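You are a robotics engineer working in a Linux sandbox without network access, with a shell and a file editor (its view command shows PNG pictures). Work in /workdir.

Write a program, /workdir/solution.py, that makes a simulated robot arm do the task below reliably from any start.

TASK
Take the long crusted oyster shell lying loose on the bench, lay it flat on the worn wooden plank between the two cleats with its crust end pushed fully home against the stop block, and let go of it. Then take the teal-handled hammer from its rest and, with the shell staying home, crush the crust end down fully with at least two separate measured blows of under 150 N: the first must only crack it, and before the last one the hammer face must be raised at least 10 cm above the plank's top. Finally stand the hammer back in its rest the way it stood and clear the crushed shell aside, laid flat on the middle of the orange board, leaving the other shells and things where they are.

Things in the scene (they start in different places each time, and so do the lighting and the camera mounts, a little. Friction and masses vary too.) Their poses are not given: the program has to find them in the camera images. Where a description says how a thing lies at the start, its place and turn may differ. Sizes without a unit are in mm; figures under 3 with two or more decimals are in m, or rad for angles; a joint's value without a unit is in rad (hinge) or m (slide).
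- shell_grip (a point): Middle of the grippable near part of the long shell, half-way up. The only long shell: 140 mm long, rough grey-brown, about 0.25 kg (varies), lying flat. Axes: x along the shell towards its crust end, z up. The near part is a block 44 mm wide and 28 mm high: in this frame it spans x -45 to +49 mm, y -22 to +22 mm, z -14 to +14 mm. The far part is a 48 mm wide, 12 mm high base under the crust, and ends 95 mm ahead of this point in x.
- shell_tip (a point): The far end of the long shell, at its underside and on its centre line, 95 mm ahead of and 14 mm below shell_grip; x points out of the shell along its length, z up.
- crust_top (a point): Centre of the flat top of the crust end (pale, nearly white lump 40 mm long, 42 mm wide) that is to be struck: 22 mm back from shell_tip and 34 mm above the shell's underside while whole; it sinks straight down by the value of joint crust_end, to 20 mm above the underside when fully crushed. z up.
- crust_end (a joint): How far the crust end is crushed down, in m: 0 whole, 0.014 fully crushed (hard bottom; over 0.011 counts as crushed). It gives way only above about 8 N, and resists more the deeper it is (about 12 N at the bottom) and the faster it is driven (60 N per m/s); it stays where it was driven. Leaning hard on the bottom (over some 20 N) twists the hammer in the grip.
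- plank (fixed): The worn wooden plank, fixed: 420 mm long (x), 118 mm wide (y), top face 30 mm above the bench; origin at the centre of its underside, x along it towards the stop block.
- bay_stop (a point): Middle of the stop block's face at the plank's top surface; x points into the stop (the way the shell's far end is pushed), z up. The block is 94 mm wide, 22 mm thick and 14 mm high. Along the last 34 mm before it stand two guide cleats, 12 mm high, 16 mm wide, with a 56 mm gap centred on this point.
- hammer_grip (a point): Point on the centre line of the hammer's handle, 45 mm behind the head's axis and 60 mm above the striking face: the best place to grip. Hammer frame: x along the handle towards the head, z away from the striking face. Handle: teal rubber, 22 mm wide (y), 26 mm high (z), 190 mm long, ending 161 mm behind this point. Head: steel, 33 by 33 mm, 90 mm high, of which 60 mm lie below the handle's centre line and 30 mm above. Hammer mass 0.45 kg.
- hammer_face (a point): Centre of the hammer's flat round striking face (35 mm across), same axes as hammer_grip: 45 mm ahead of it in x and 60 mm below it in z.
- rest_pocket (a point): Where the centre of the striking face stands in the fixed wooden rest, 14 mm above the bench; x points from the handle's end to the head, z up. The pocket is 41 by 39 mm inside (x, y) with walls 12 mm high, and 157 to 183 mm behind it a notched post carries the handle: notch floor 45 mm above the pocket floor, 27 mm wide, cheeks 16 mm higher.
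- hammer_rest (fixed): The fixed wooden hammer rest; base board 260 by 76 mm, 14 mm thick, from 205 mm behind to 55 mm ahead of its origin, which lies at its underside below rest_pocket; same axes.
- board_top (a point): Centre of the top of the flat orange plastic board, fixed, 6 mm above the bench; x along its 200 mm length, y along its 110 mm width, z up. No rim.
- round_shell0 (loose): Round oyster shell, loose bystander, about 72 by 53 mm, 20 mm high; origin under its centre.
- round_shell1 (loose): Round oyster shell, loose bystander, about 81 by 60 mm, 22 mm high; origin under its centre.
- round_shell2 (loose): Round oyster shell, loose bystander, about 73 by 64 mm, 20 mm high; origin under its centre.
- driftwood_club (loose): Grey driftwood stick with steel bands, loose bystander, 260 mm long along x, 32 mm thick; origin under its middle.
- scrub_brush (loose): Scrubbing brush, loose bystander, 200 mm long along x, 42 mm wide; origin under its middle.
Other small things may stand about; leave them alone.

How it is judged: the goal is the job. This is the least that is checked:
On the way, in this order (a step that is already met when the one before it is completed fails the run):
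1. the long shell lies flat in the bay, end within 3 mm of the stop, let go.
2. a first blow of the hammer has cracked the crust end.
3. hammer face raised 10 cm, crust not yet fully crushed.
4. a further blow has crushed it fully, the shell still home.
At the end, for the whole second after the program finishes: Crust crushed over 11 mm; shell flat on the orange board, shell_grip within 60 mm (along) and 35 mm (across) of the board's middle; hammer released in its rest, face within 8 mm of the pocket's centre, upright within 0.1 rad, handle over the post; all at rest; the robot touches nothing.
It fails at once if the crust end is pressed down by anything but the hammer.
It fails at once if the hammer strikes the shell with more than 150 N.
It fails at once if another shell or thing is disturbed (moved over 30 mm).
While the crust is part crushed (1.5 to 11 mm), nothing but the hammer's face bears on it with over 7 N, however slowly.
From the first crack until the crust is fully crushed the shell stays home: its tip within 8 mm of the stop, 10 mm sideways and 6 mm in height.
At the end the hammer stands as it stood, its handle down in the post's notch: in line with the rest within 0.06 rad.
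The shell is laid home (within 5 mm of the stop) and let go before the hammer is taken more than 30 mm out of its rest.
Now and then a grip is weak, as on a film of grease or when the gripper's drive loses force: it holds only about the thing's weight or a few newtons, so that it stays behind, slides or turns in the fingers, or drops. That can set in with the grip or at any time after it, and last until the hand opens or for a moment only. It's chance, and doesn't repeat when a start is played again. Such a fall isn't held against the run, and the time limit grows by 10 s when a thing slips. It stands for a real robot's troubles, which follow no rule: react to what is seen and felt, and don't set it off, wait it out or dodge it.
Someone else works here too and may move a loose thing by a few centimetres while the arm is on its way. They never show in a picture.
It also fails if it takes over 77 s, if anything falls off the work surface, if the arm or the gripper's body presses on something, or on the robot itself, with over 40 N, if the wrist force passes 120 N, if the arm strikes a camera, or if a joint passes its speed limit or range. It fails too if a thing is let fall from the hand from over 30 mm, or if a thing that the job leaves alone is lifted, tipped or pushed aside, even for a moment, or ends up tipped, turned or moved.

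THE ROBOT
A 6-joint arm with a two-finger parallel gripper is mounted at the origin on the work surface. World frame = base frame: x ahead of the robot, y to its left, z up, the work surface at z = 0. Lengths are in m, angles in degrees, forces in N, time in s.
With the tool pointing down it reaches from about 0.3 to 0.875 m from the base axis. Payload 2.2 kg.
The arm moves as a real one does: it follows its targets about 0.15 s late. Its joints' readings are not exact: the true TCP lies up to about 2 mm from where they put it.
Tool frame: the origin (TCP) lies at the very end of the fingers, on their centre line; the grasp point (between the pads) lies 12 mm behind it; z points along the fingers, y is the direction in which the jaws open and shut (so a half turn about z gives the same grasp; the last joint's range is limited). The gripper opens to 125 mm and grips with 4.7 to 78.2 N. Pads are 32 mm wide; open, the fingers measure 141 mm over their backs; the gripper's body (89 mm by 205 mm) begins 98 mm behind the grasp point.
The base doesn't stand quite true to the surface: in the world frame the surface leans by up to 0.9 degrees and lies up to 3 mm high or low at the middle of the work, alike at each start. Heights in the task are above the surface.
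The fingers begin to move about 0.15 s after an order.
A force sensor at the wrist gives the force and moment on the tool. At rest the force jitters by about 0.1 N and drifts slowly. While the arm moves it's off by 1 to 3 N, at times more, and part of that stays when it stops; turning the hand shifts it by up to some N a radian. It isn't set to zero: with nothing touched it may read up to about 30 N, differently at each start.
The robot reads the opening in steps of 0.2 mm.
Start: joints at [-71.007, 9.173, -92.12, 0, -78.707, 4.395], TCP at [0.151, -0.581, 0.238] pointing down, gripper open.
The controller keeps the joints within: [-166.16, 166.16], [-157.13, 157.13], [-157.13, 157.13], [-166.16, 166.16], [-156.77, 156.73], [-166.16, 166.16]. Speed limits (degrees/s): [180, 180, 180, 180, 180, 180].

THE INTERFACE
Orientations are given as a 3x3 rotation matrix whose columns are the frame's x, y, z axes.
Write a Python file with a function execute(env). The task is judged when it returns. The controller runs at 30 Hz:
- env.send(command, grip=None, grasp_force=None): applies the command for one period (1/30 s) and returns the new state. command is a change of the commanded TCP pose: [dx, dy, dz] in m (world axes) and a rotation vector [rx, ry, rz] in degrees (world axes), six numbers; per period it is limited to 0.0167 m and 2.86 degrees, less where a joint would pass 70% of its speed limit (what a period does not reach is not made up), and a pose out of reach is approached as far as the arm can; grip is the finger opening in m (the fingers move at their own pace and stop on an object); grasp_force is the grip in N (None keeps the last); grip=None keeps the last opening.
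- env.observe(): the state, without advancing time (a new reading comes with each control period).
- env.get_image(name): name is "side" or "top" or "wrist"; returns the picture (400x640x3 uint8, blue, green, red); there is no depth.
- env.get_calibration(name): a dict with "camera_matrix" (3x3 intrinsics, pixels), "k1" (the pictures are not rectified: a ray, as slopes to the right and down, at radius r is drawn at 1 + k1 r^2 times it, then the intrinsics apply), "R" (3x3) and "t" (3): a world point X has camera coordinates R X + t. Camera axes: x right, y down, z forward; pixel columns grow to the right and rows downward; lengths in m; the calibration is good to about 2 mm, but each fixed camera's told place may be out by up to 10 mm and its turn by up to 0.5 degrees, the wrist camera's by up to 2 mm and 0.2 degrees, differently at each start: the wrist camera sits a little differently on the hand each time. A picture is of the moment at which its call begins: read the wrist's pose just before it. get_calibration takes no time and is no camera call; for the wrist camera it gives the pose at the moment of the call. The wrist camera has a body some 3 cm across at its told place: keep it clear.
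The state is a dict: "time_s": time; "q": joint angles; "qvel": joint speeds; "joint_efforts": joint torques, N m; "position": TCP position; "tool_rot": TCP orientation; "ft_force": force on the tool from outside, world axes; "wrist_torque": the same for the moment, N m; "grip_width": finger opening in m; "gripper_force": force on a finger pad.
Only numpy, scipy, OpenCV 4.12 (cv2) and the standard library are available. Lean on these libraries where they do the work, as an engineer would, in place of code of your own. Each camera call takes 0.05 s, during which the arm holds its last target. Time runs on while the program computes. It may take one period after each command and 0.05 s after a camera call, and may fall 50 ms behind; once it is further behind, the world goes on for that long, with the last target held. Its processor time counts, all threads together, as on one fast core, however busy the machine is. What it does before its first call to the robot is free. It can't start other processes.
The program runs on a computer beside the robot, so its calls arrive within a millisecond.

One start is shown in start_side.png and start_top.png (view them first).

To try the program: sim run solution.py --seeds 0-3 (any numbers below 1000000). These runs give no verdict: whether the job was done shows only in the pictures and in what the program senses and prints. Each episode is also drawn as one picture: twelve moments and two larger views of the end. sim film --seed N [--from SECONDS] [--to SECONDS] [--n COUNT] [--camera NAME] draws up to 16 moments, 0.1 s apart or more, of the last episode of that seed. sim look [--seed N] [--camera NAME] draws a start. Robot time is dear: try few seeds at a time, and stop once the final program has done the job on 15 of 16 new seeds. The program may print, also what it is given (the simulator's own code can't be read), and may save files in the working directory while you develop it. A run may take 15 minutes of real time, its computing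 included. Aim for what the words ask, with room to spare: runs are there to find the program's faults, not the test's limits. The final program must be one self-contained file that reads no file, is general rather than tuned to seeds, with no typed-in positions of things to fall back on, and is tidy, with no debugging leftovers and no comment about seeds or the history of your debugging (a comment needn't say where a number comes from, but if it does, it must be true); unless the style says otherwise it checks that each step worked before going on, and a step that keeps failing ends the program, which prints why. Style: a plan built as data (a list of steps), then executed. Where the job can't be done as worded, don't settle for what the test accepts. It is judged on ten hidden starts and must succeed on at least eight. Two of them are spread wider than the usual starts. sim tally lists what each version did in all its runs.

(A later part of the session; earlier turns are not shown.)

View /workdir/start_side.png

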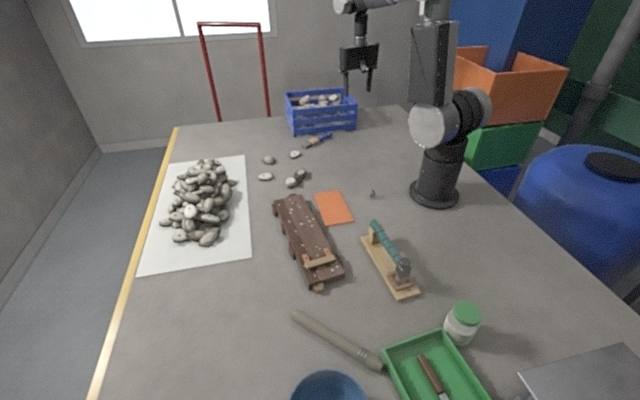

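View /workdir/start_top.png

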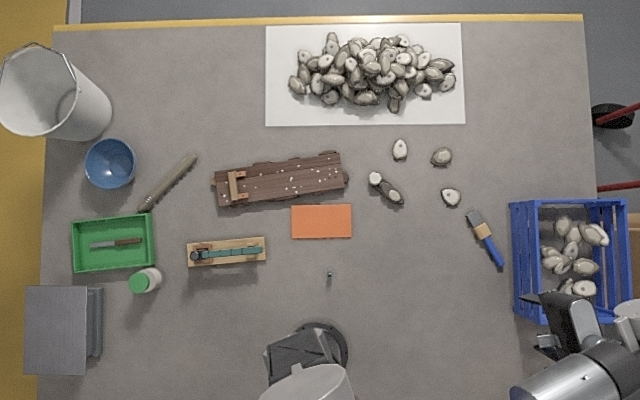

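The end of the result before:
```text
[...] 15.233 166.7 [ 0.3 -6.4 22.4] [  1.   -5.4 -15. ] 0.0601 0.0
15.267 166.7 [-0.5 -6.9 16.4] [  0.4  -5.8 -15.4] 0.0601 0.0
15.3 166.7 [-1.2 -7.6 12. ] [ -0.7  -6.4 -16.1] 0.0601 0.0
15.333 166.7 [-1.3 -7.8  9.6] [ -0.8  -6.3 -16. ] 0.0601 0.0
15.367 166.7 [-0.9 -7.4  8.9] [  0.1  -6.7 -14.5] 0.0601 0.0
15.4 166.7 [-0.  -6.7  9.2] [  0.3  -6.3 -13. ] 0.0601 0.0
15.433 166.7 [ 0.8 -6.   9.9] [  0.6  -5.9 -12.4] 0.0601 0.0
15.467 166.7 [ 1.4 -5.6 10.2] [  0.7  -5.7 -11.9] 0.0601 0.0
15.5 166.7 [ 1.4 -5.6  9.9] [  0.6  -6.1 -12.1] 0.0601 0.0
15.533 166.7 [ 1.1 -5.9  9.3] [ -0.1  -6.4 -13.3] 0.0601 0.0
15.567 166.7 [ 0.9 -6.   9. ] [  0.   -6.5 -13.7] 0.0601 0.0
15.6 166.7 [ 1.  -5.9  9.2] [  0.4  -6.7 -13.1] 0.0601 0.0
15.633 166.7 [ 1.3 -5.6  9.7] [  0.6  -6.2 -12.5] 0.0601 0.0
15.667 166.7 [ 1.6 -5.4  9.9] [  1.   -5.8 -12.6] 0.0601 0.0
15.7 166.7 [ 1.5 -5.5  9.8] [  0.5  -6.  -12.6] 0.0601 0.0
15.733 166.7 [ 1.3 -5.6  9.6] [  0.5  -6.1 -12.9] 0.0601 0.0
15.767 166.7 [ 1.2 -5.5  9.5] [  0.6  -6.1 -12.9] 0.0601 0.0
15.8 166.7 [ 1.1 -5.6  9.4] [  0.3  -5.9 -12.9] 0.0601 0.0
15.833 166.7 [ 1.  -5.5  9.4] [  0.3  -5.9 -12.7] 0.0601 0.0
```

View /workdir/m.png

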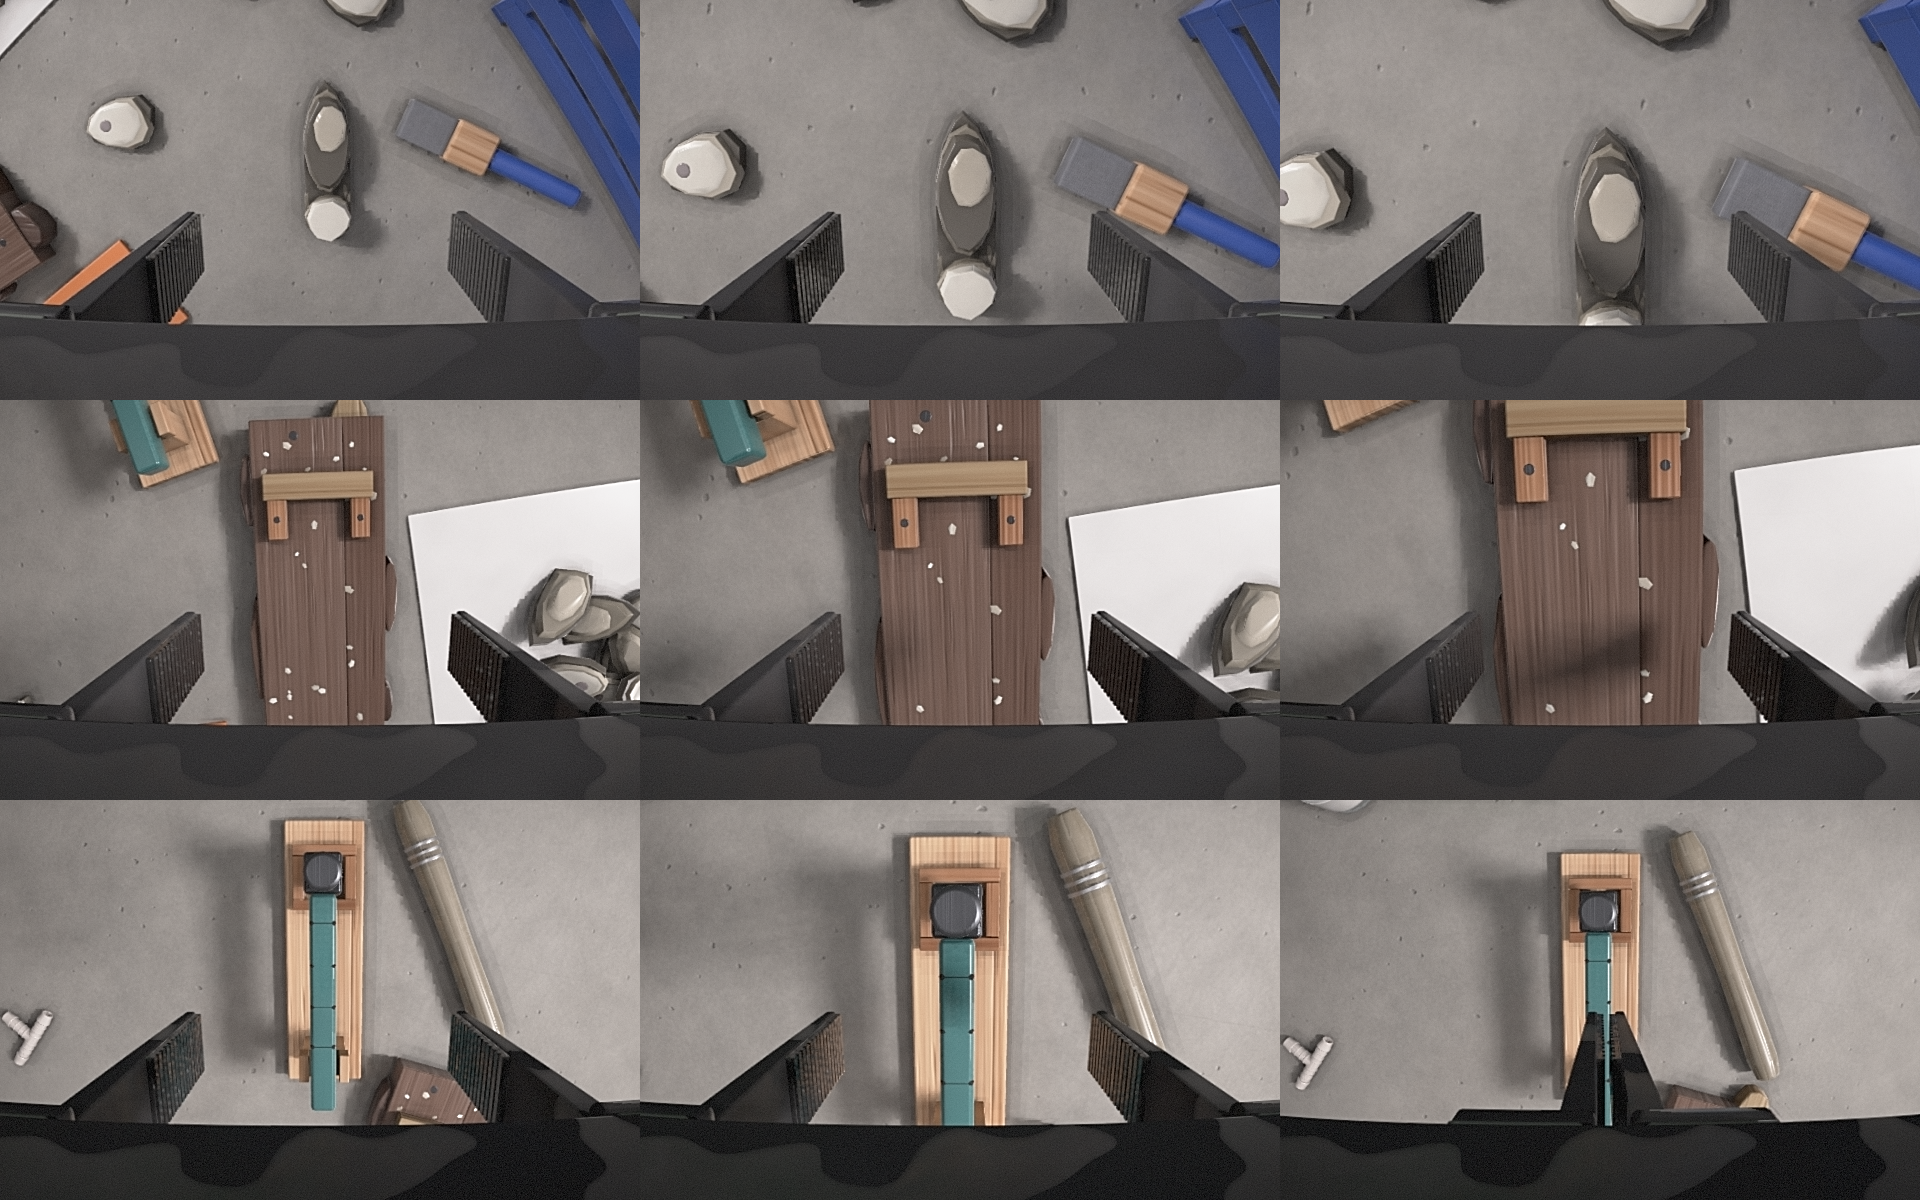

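```bash
cd /workdir; python3 -c "
import pickle,cv2,numpy as np
np.set_printoptions(suppress=True,linewidth=200)
L,I=pickle.load(open('d/p1.pk','rb'))
print(I['start'][2])
for p,s in L[:130:2]:print(round(s['time_s'],3),np.round(p*1e3,1),np.round((s['position']-p)*1e3,1),np.round(s['ft_force'],1))
cv2.imwrite('m.png',np.vstack([np.hstack([cv2.resize(I[k][1][y:y+260,220:430],None,fx=3,fy=3,interpolation=cv2.INTER_CUBIC) for k,y in r]) for r in ([('sh100',70),('sh50',70),('sh200',30)],[('bay120',0),('h130',20),('h220',40)])]))
"
```

View /workdir/m.png

```text
{'time_s': 0.3333, 'q': array([-70.99366699,   9.53264412, -92.69627331,   0.14174237, -78.69168942,   4.39507768]), 'qvel': array([ 0.0265662 , -0.26022872,  0.36301666, -0.06436936,  0.15532819,  0.04754607]), 'joint_efforts': array([ -0.58518217, -39.89287281,  29.88838251,  -1.88444008,  -0.12556591,   0.00363853]), 'position': array([ 0.1504487 , -0.57493936,  0.22927463]), 'tool_rot': array([[ 0.25174734, -0.96778853, -0.00293876],
       [-0.9676573 , -0.25176173,  0.01598043],
       [-0.01620555, -0.00117932, -0.99986799]]), 'ft_force': array([  3.47351741,   7.440259  , -12.36513029]), 'wrist_torque': array([0.24239518, 0.00272905, 0.06806148]), 'gripper_force': 0.0, 'grip_width': 0.12509499999999998}
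0.417 [ 151.  -574.6  229.2] [-0.7 -0.2 -0.1] [  3.2   7.3 -12.7]
0.483 [ 155.5 -572.2  228.8] [-5.2 -3.3  0.2] [  3.8   5.8 -13.9]
0.55 [ 164.  -567.5  228. ] [-12.8  -7.9   3. ] [  1.8   7.5 -13.8]
0.617 [ 175.9 -560.9  226.8] [-19.7 -13.6   6.8] [  1.4   7.1 -12.5]
0.683 [ 190.9 -552.6  225.3] [-25.9 -18.5   9.3] [  0.3   7.1 -12. ]
0.75 [ 208.5 -543.   223.6] [-31.3 -22.1  10.7] [  0.1   5.6 -11.5]
0.817 [ 228.1 -532.2  221.7] [-36.1 -25.   11.5] [ -0.1   6.7 -11.9]
0.883 [ 249.3 -520.5  219.6] [-40.1 -27.3  11.8] [  0.8   6.2 -13.6]
0.95 [ 271.6 -508.2  217.4] [-43.1 -29.1  12.2] [  0.9   5.9 -14. ]
1.017 [ 294.5 -495.6  215.2] [-45.1 -30.3  12.6] [  3.3   7.7 -13. ]
1.083 [ 317.5 -483.   213. ] [-46.2 -31.   12.8] [  1.2   9.2 -11.9]
1.15 [ 340.1 -470.5  210.7] [-46.3 -31.   13. ] [  2.1   7.7 -13.1]
1.217 [ 361.9 -458.5  208.6] [-45.2 -30.7  13.7] [  3.    7.6 -13.3]
1.283 [ 382.4 -447.2  206.6] [-44.  -28.7  12.5] [ -0.8   8.1 -12.4]
1.35 [ 401.  -437.   204.8] [-41.6 -26.5  11.4] [ -0.2   9.3 -15.5]
1.417 [ 417.4 -428.   203.2] [-37.6 -24.3  11. ] [  0.1   7.5 -14.3]
1.483 [ 430.9 -420.5  201.9] [-32.7 -21.5  10.6] [  1.3   8.2 -11.9]
1.55 [ 441.2 -414.8  200.9] [-26.8 -18.    9.8] [  0.3   8.5 -12.5]
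1.617 [ 447.7 -411.3  200.2] [-19.8 -14.    9. ] [  0.1   8.6 -12.1]
1.683 [ 450. -410.  200.] [-11.8  -9.3   8. ] [  0.2   7.8 -13.4]
1.75 [ 450. -410.  200.] [-5.  -5.9  7.6] [  0.8   8.4 -13.5]
1.817 [ 450. -410.  200.] [-1.9 -5.2  8. ] [ -0.2   7.2 -13.2]
1.883 [ 450. -410.  200.] [-0.9 -5.4  8.5] [ -0.4   6.8 -12.9]
1.95 [ 450. -410.  200.] [-0.6 -5.8  8.9] [ -0.4   6.8 -12.9]
2.017 [ 450. -410.  200.] [-0.3 -5.9  9.1] [ -0.8   6.9 -12.8]
2.083 [ 450. -410.  200.] [-0.1 -6.   9.2] [ -0.9   6.8 -12.9]
2.2 [ 451.3 -411.3  193.6] [-1.2 -4.9 15.6] [ -1.3   7.1 -12.7]
2.267 [ 454.5 -414.5  177.4] [-3.1 -2.8 30.8] [ -2.    7.9 -10.8]
2.333 [ 458.8 -418.8  155.8] [-3.4 -1.6 46.9] [-0.7  8.4 -9.1]
2.4 [ 463.4 -423.4  133. ] [-3.9 -0.3 55.3] [ -0.7   6.6 -11.1]
2.467 [ 467.3 -427.3  113.5] [-4.6  1.  53.6] [ -1.    7.4 -12.2]
2.533 [ 469.7 -429.7  101.7] [-3.7  0.8 43.2] [ -3.3   6.4 -13.5]
2.6 [ 470. -430.  100.] [-2.  -1.1 25.7] [ -0.8   5.2 -15.4]
2.667 [ 470. -430.  100.] [-1.4 -2.1 13.4] [ -0.8   6.7 -16.4]
2.733 [ 470. -430.  100.] [-0.4 -3.2  9.6] [ -0.8   7.5 -15.3]
2.8 [ 470. -430.  100.] [ 1.3 -5.  10.4] [ -0.    6.5 -13. ]
2.867 [ 470. -430.  100.] [ 1.7 -5.5 10.4] [ -0.5   6.4 -12.3]
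2.933 [ 470. -430.  100.] [ 1.1 -5.3  9.8] [ -1.2   7.3 -13.6]
3.05 [ 470.2 -430.1   99.2] [ 1.5 -6.  11.3] [ -0.5   6.5 -12.3]
3.117 [ 471.4 -430.7   93.2] [ 0.  -5.3 16.7] [ -1.1   7.2 -13.3]
3.183 [ 473.3 -431.6   83.5] [-0.5 -5.5 25.6] [ -1.1   6.6 -11.5]
3.25 [ 475.6 -432.8   72.1] [-0.8 -5.8 31.9] [ -0.4   6.4 -10.4]
3.317 [ 477.7 -433.9   61.3] [-2.3 -5.4 32.7] [  0.2   4.9 -12.2]
3.383 [ 479.4 -434.7   53.2] [-3.3 -5.1 28.8] [ -1.1   6.5 -13.7]
3.45 [ 480. -435.   50.] [-3.3 -5.  20.7] [ -1.2   6.6 -13. ]
3.517 [ 480. -435.   50.] [-2.7 -4.8 12.5] [ -0.2   7.3 -15.2]
3.583 [ 480. -435.   50.] [-1.9 -4.9  9. ] [ -1.    6.8 -14. ]
3.65 [ 480. -435.   50.] [-0.7 -5.4  8.9] [ -0.9   6.6 -13.2]
3.717 [ 480. -435.   50.] [ 0.  -5.6  9.2] [ -0.8   6.8 -12.6]
3.783 [ 480. -435.   50.] [ 0.  -5.4  8.9] [ -0.9   6.6 -12.9]
3.85 [ 480. -435.   50.] [ 0.1 -5.4  8.9] [ -0.8   6.8 -13. ]
3.967 [ 480.  -435.    55.7] [ 0.4 -5.4  3.2] [ -0.9   6.8 -13.1]
4.033 [ 480. -435.   71.] [  0.1  -5.1 -11.5] [ -0.6   6.5 -14.5]
4.1 [ 480.  -435.    92.9] [ -1.7  -3.8 -27.4] [ -1.1   6.6 -16.2]
4.167 [ 480.  -435.   118.4] [ -1.6  -3.7 -38.3] [ -1.3   5.1 -15.4]
4.233 [ 480.  -435.   144.6] [ -0.2  -4.9 -43.1] [ -0.8   5.4 -13.3]
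4.3 [ 480.  -435.   168.7] [  0.8  -5.8 -42.3] [ -0.4   6.1 -12.2]
4.367 [ 480.  -435.   187.6] [  1.8  -6.5 -35.6] [ -2.1   7.4 -13.1]
4.433 [ 480.  -435.   198.5] [  2.7  -7.2 -22.7] [ -1.9   6.8 -11.3]
4.5 [ 480. -435.  200.] [ 3.4 -7.9 -5.3] [ -0.7   6.9 -10.9]
4.567 [ 480. -435.  200.] [ 3.8 -8.2  5.9] [  0.1   6.9 -10.3]
4.633 [ 480. -435.  200.] [ 2.8 -7.3  9. ] [ -0.3   6.9 -11.3]
4.7 [ 480. -435.  200.] [ 0.8 -5.7  7.7] [ -1.2   6.4 -13.4]
4.767 [ 480. -435.  200.] [ 0.2 -5.2  7.7] [ -1.4   6.4 -13.1]
4.833 [ 480. -435.  200.] [ 0.5 -5.5  8.4] [ -0.9   6.8 -12.5]
```

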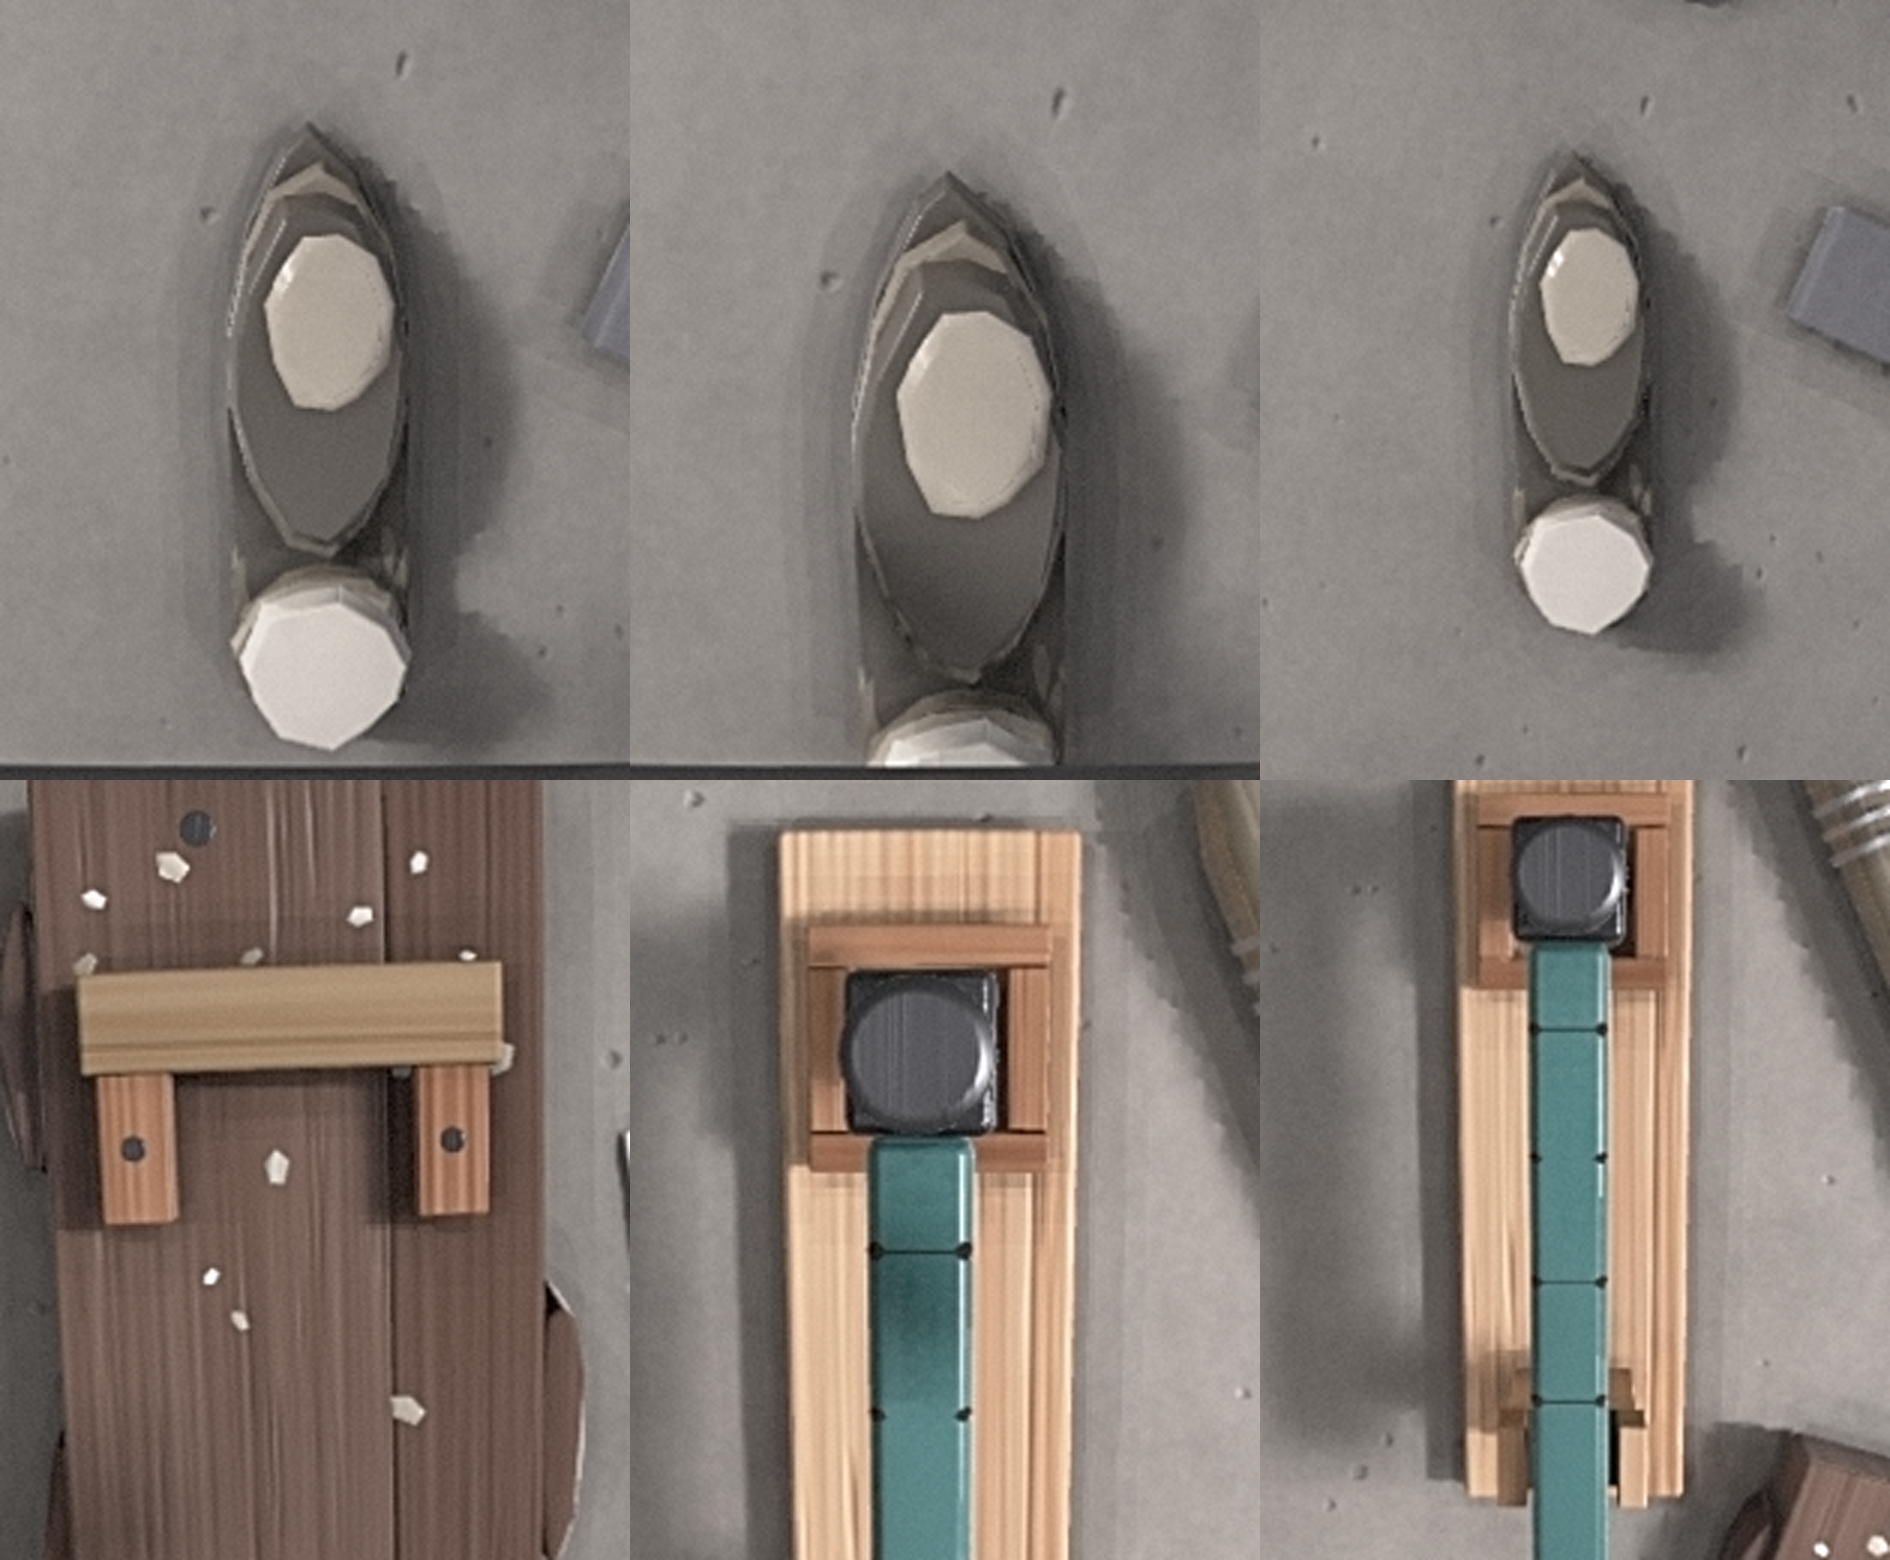

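```bash
cd /workdir; cat > geo.py <<'E'
import pickle,cv2,numpy as np
np.set_printoptions(suppress=True,precision=1,linewidth=200)
L,I=pickle.load(open('d/p1.pk','rb'))
def ray(c,uv):
    p=cv2.undistortPoints(np.array(uv,float).reshape(-1,1,2),c['camera_matrix'],np.array([c['k1'],0,0,0]))[:,0]
    R=c['R'];return -R.T@c['t'],np.c_[p,np.ones(len(p))]@R
def bp(c,uv,z):
    o,d=ray(c,uv);return o+d*((z-o[2])/d[:,2:])
def cont(k,seed,th):
    g=cv2.resize(cv2.cvtColor(I[k][1],cv2.COLOR_BGR2GRAY),None,fx=4,fy=4,interpolation=cv2.INTER_LINEAR)
    n,l=cv2.connectedComponents(cv2.morphologyEx((g>th).astype('u1'),cv2.MORPH_OPEN,np.ones((7,7))));m=(l==l[seed[1]*4,seed[0]*4]).astype('u1')
    C=cv2.findContours(m,0,1)[0][0];return C
for nm,th,S in(('oval',138,{'sh200':(330,128),'sh100':(330,177),'sh50':(335,208)}),('crust',190,{'sh200':(328,218),'sh100':(328,292)})):
  for z in(.02,.025,.03,.035,.04):
    for k,s in S.items():
        C=cont(k,s,th);P=bp(I[k][0],(C[:,0]+.5)/4-.5,z)[:,:2].astype('f4')*1e3;M=cv2.moments(P)
        print(nm,z,k,np.array([M['m10']/M['m00'],M['m01']/M['m00'],2*np.sqrt(M['m00']/np.pi)]))
def ortho(k,o,yaw,z,ext,res=.00025):
    c,im,_=I[k];x=np.arange(ext[0],ext[1],res);y=np.arange(ext[2],ext[3],res)[::-1];X,Y=np.meshgrid(x,y);a=np.radians(yaw)
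    P=np.c_[o[0]+np.cos(a)*X.ravel()-np.sin(a)*Y.ravel(),o[1]+np.sin(a)*X.ravel()+np.cos(a)*Y.ravel(),np.full(X.size,z)]
    uv=cv2.projectPoints(P,cv2.Rodrigues(c['R'])[0],c['t'],c['camera_matrix'],np.array([c['k1'],0,0,0]))[0].reshape(*X.shape,2).astype('f4')
    return cv2.remap(im,uv,None,cv2.INTER_CUBIC)
print(bp(I['bay120'][0],[[246.5,59.5+5],[387,54],[387,88],[247,97]],.044)*1e3)
print(bp(I['h220'][0],[[323,73],[323,94],[323,123],[323,165.5],[323,207],[323,247],[323,309]],.087)*1e3)
print(bp(I['h220'][0],[[285,21],[364,21],[361,279],[288,279]],.014)*1e3)
print(bp(I['h130'][0],[[280,69],[360,69],[360,150],[280,150]],.026)*1e3)
for k,p in(('sh100',(100,100)),('sh100',(330,177)),('sh100',(328,292)),('sh100',(325,225)),('bay120',(320,80)),('bay120',(265,110)),('bay120',(300,220)),('h130',(317,110)),('h130',(317,250)),('h130',(290,250)),('h130',(317,75))):print(k,p,I[k][1][p[1]-2:p[1]+3,p[0]-2:p[0]+3].mean((0,1)))
E
python3 geo.py
```

```text
oval 0.02 sh200 [ 482.5 -449.4   33.7]
oval 0.02 sh100 [ 482.3 -449.    33.7]
oval 0.02 sh50 [ 482.  -448.8   33.8]
oval 0.025 sh200 [ 482.7 -449.4   33.2]
oval 0.025 sh100 [ 483.  -449.4   33.1]
oval 0.025 sh50 [ 483.  -449.4   33.1]
oval 0.03 sh200 [ 483.  -449.5   32.8]
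oval 0.03 sh100 [ 483.6 -449.8   32.6]
oval 0.03 sh50 [ 484.1 -450.    32.4]
oval 0.035 sh200 [ 483.2 -449.5   32.4]
oval 0.035 sh100 [ 484.3 -450.2   32. ]
oval 0.035 sh50 [ 485.1 -450.6   31.8]
oval 0.04 sh200 [ 483.4 -449.6   32. ]
oval 0.04 sh100 [ 485.  -450.6   31.4]
oval 0.04 sh50 [ 486.1 -451.1   31.1]
crust 0.02 sh200 [ 414.8 -394.6   37.6]
crust 0.02 sh100 [ 413.6 -393.5   38.1]
crust 0.025 sh200 [ 415.9 -395.4   37.1]
crust 0.025 sh100 [ 415.5 -394.9   37.4]
crust 0.03 sh200 [ 417.  -396.1   36.6]
crust 0.03 sh100 [ 417.3 -396.2   36.8]
crust 0.035 sh200 [ 418.1 -396.8   36.1]
crust 0.035 sh100 [ 419.2 -397.5   36.1]
crust 0.04 sh200 [ 419.2 -397.6   35.7]
crust 0.04 sh100 [ 421.  -398.9   35.5]
[[627.2 225.4  44. ]
 [720.6 215.8  44. ]
 [717.1 193.7  44. ]
 [623.4 204.2  44. ]]
[[516.9 444.8  87. ]
 [519.1 428.4  87. ]
 [522.3 405.5  87. ]
 [527.1 371.2  87. ]
 [531.9 336.6  87. ]
 [536.8 301.8  87. ]
 [544.8 244.4  87. ]]
[[474.1 494.3  14. ]
 [548.5 504.7  14. ]
 [585.4 248.   14. ]
 [509.1 237.6  14. ]]
[[485.6 471.7  26. ]
 [543.5 479.8  26. ]
 [552.5 421.   26. ]
 [493.  412.7  26. ]]
sh100 (100, 100) [144.1 148.  154.1]
sh100 (330, 177) [152.8 164.4 174.8]
sh100 (328, 292) [194.8 202.2 209.8]
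sh100 (325, 225) [ 90.   94.9 100.3]
bay120 (320, 80) [103.6 132.1 160.8]
bay120 (265, 110) [ 98.8 126.4 171.2]
bay120 (300, 220) [ 82.2  91.  112.6]
h130 (317, 110) [93.5 89.6 89.8]
h130 (317, 250) [135.4 135.2  92.7]
h130 (290, 250) [166.7 198.9 232.1]
h130 (317, 75) [ 99.2 128.4 177.3]
```

```bash
cd /workdir; cat >> geo.py <<'E'
print('----')
yaw=143.0;a=np.radians(yaw);Rm=np.array([[np.cos(a),-np.sin(a)],[np.sin(a),np.cos(a)]]);o=np.array([.4172,-.3962])-Rm@[.073,0]
for k,s,th,z in(('sh100',(330,177),138,.023),('sh50',(335,208),138,.023),('sh100',(328,292),188,.029),('sh200',(328,218),188,.029)):
    C=cont(k,s,th);P=((bp(I[k][0],(C[:,0]+.5)/4-.5,z)[:,:2]-o)@Rm*1e3).astype('f4')
    print(k,np.round(cv2.approxPolyDP(P,.6,True)[:,0].astype(float),1).tolist())
ims=[]
for k,z in(('sh100',.023),('sh200',.023),('sh50',.023)):
    im=ortho(k,o,yaw,z,(-.06,.11,-.035,.035),.000125)
    for x in range(-60,110,10):cv2.line(im,((x+60)*8,0),((x+60)*8,20),(0,0,255));cv2.putText(im,str(x),((x+60)*8,35),0,.5,(0,0,255))
    for y in(-22,0,22):cv2.line(im,(0,(35-y)*8),(2000,(35-y)*8),(0,255,0))
    ims.append(im)
cv2.imwrite('m.png',np.vstack(ims))
E
python3 geo.py | sed -n '/----/,$p'
```

View /workdir/m.png

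```text
----
sh100 [[-31.1, 5.9], [-30.8, -2.0], [-24.6, -6.9], [-15.8, -11.2], [-2.1, -9.5], [8.0, -4.8], [8.7, -2.8], [9.2, 4.4], [6.4, 9.3], [2.0, 12.9], [0.4, 12.0], [-0.8, 14.3], [-2.6, 14.0], [-4.7, 15.5], [-6.7, 14.7], [-8.8, 15.0], [-8.1, 15.6], [-8.6, 16.8], [-15.3, 17.5], [-26.1, 13.6]]
sh50 [[-31.0, 6.2], [-30.6, -2.3], [-21.5, -8.6], [-15.5, -11.2], [-2.3, -9.6], [8.5, -4.4], [9.3, 4.5], [7.4, 8.1], [1.6, 13.2], [0.1, 12.7], [-3.5, 14.3], [-3.8, 15.5], [-7.6, 14.9], [-7.7, 16.3], [-15.4, 17.4], [-25.9, 13.8]]
sh100 [[55.1, -13.6], [63.1, -16.0], [68.9, -18.9], [81.0, -15.4], [90.1, -9.7], [93.2, 3.4], [88.9, 9.9], [81.8, 17.2], [71.8, 19.8], [63.0, 15.3], [56.0, 5.1], [56.8, -5.6], [54.9, -7.0]]
sh200 [[56.4, -12.8], [59.2, -15.0], [64.5, -16.0], [69.9, -18.7], [80.4, -16.0], [89.8, -9.6], [93.1, 3.6], [88.0, 10.7], [80.8, 17.6], [71.4, 19.8], [63.2, 15.4], [55.8, 5.0], [57.0, -5.0], [56.0, -7.9]]
```

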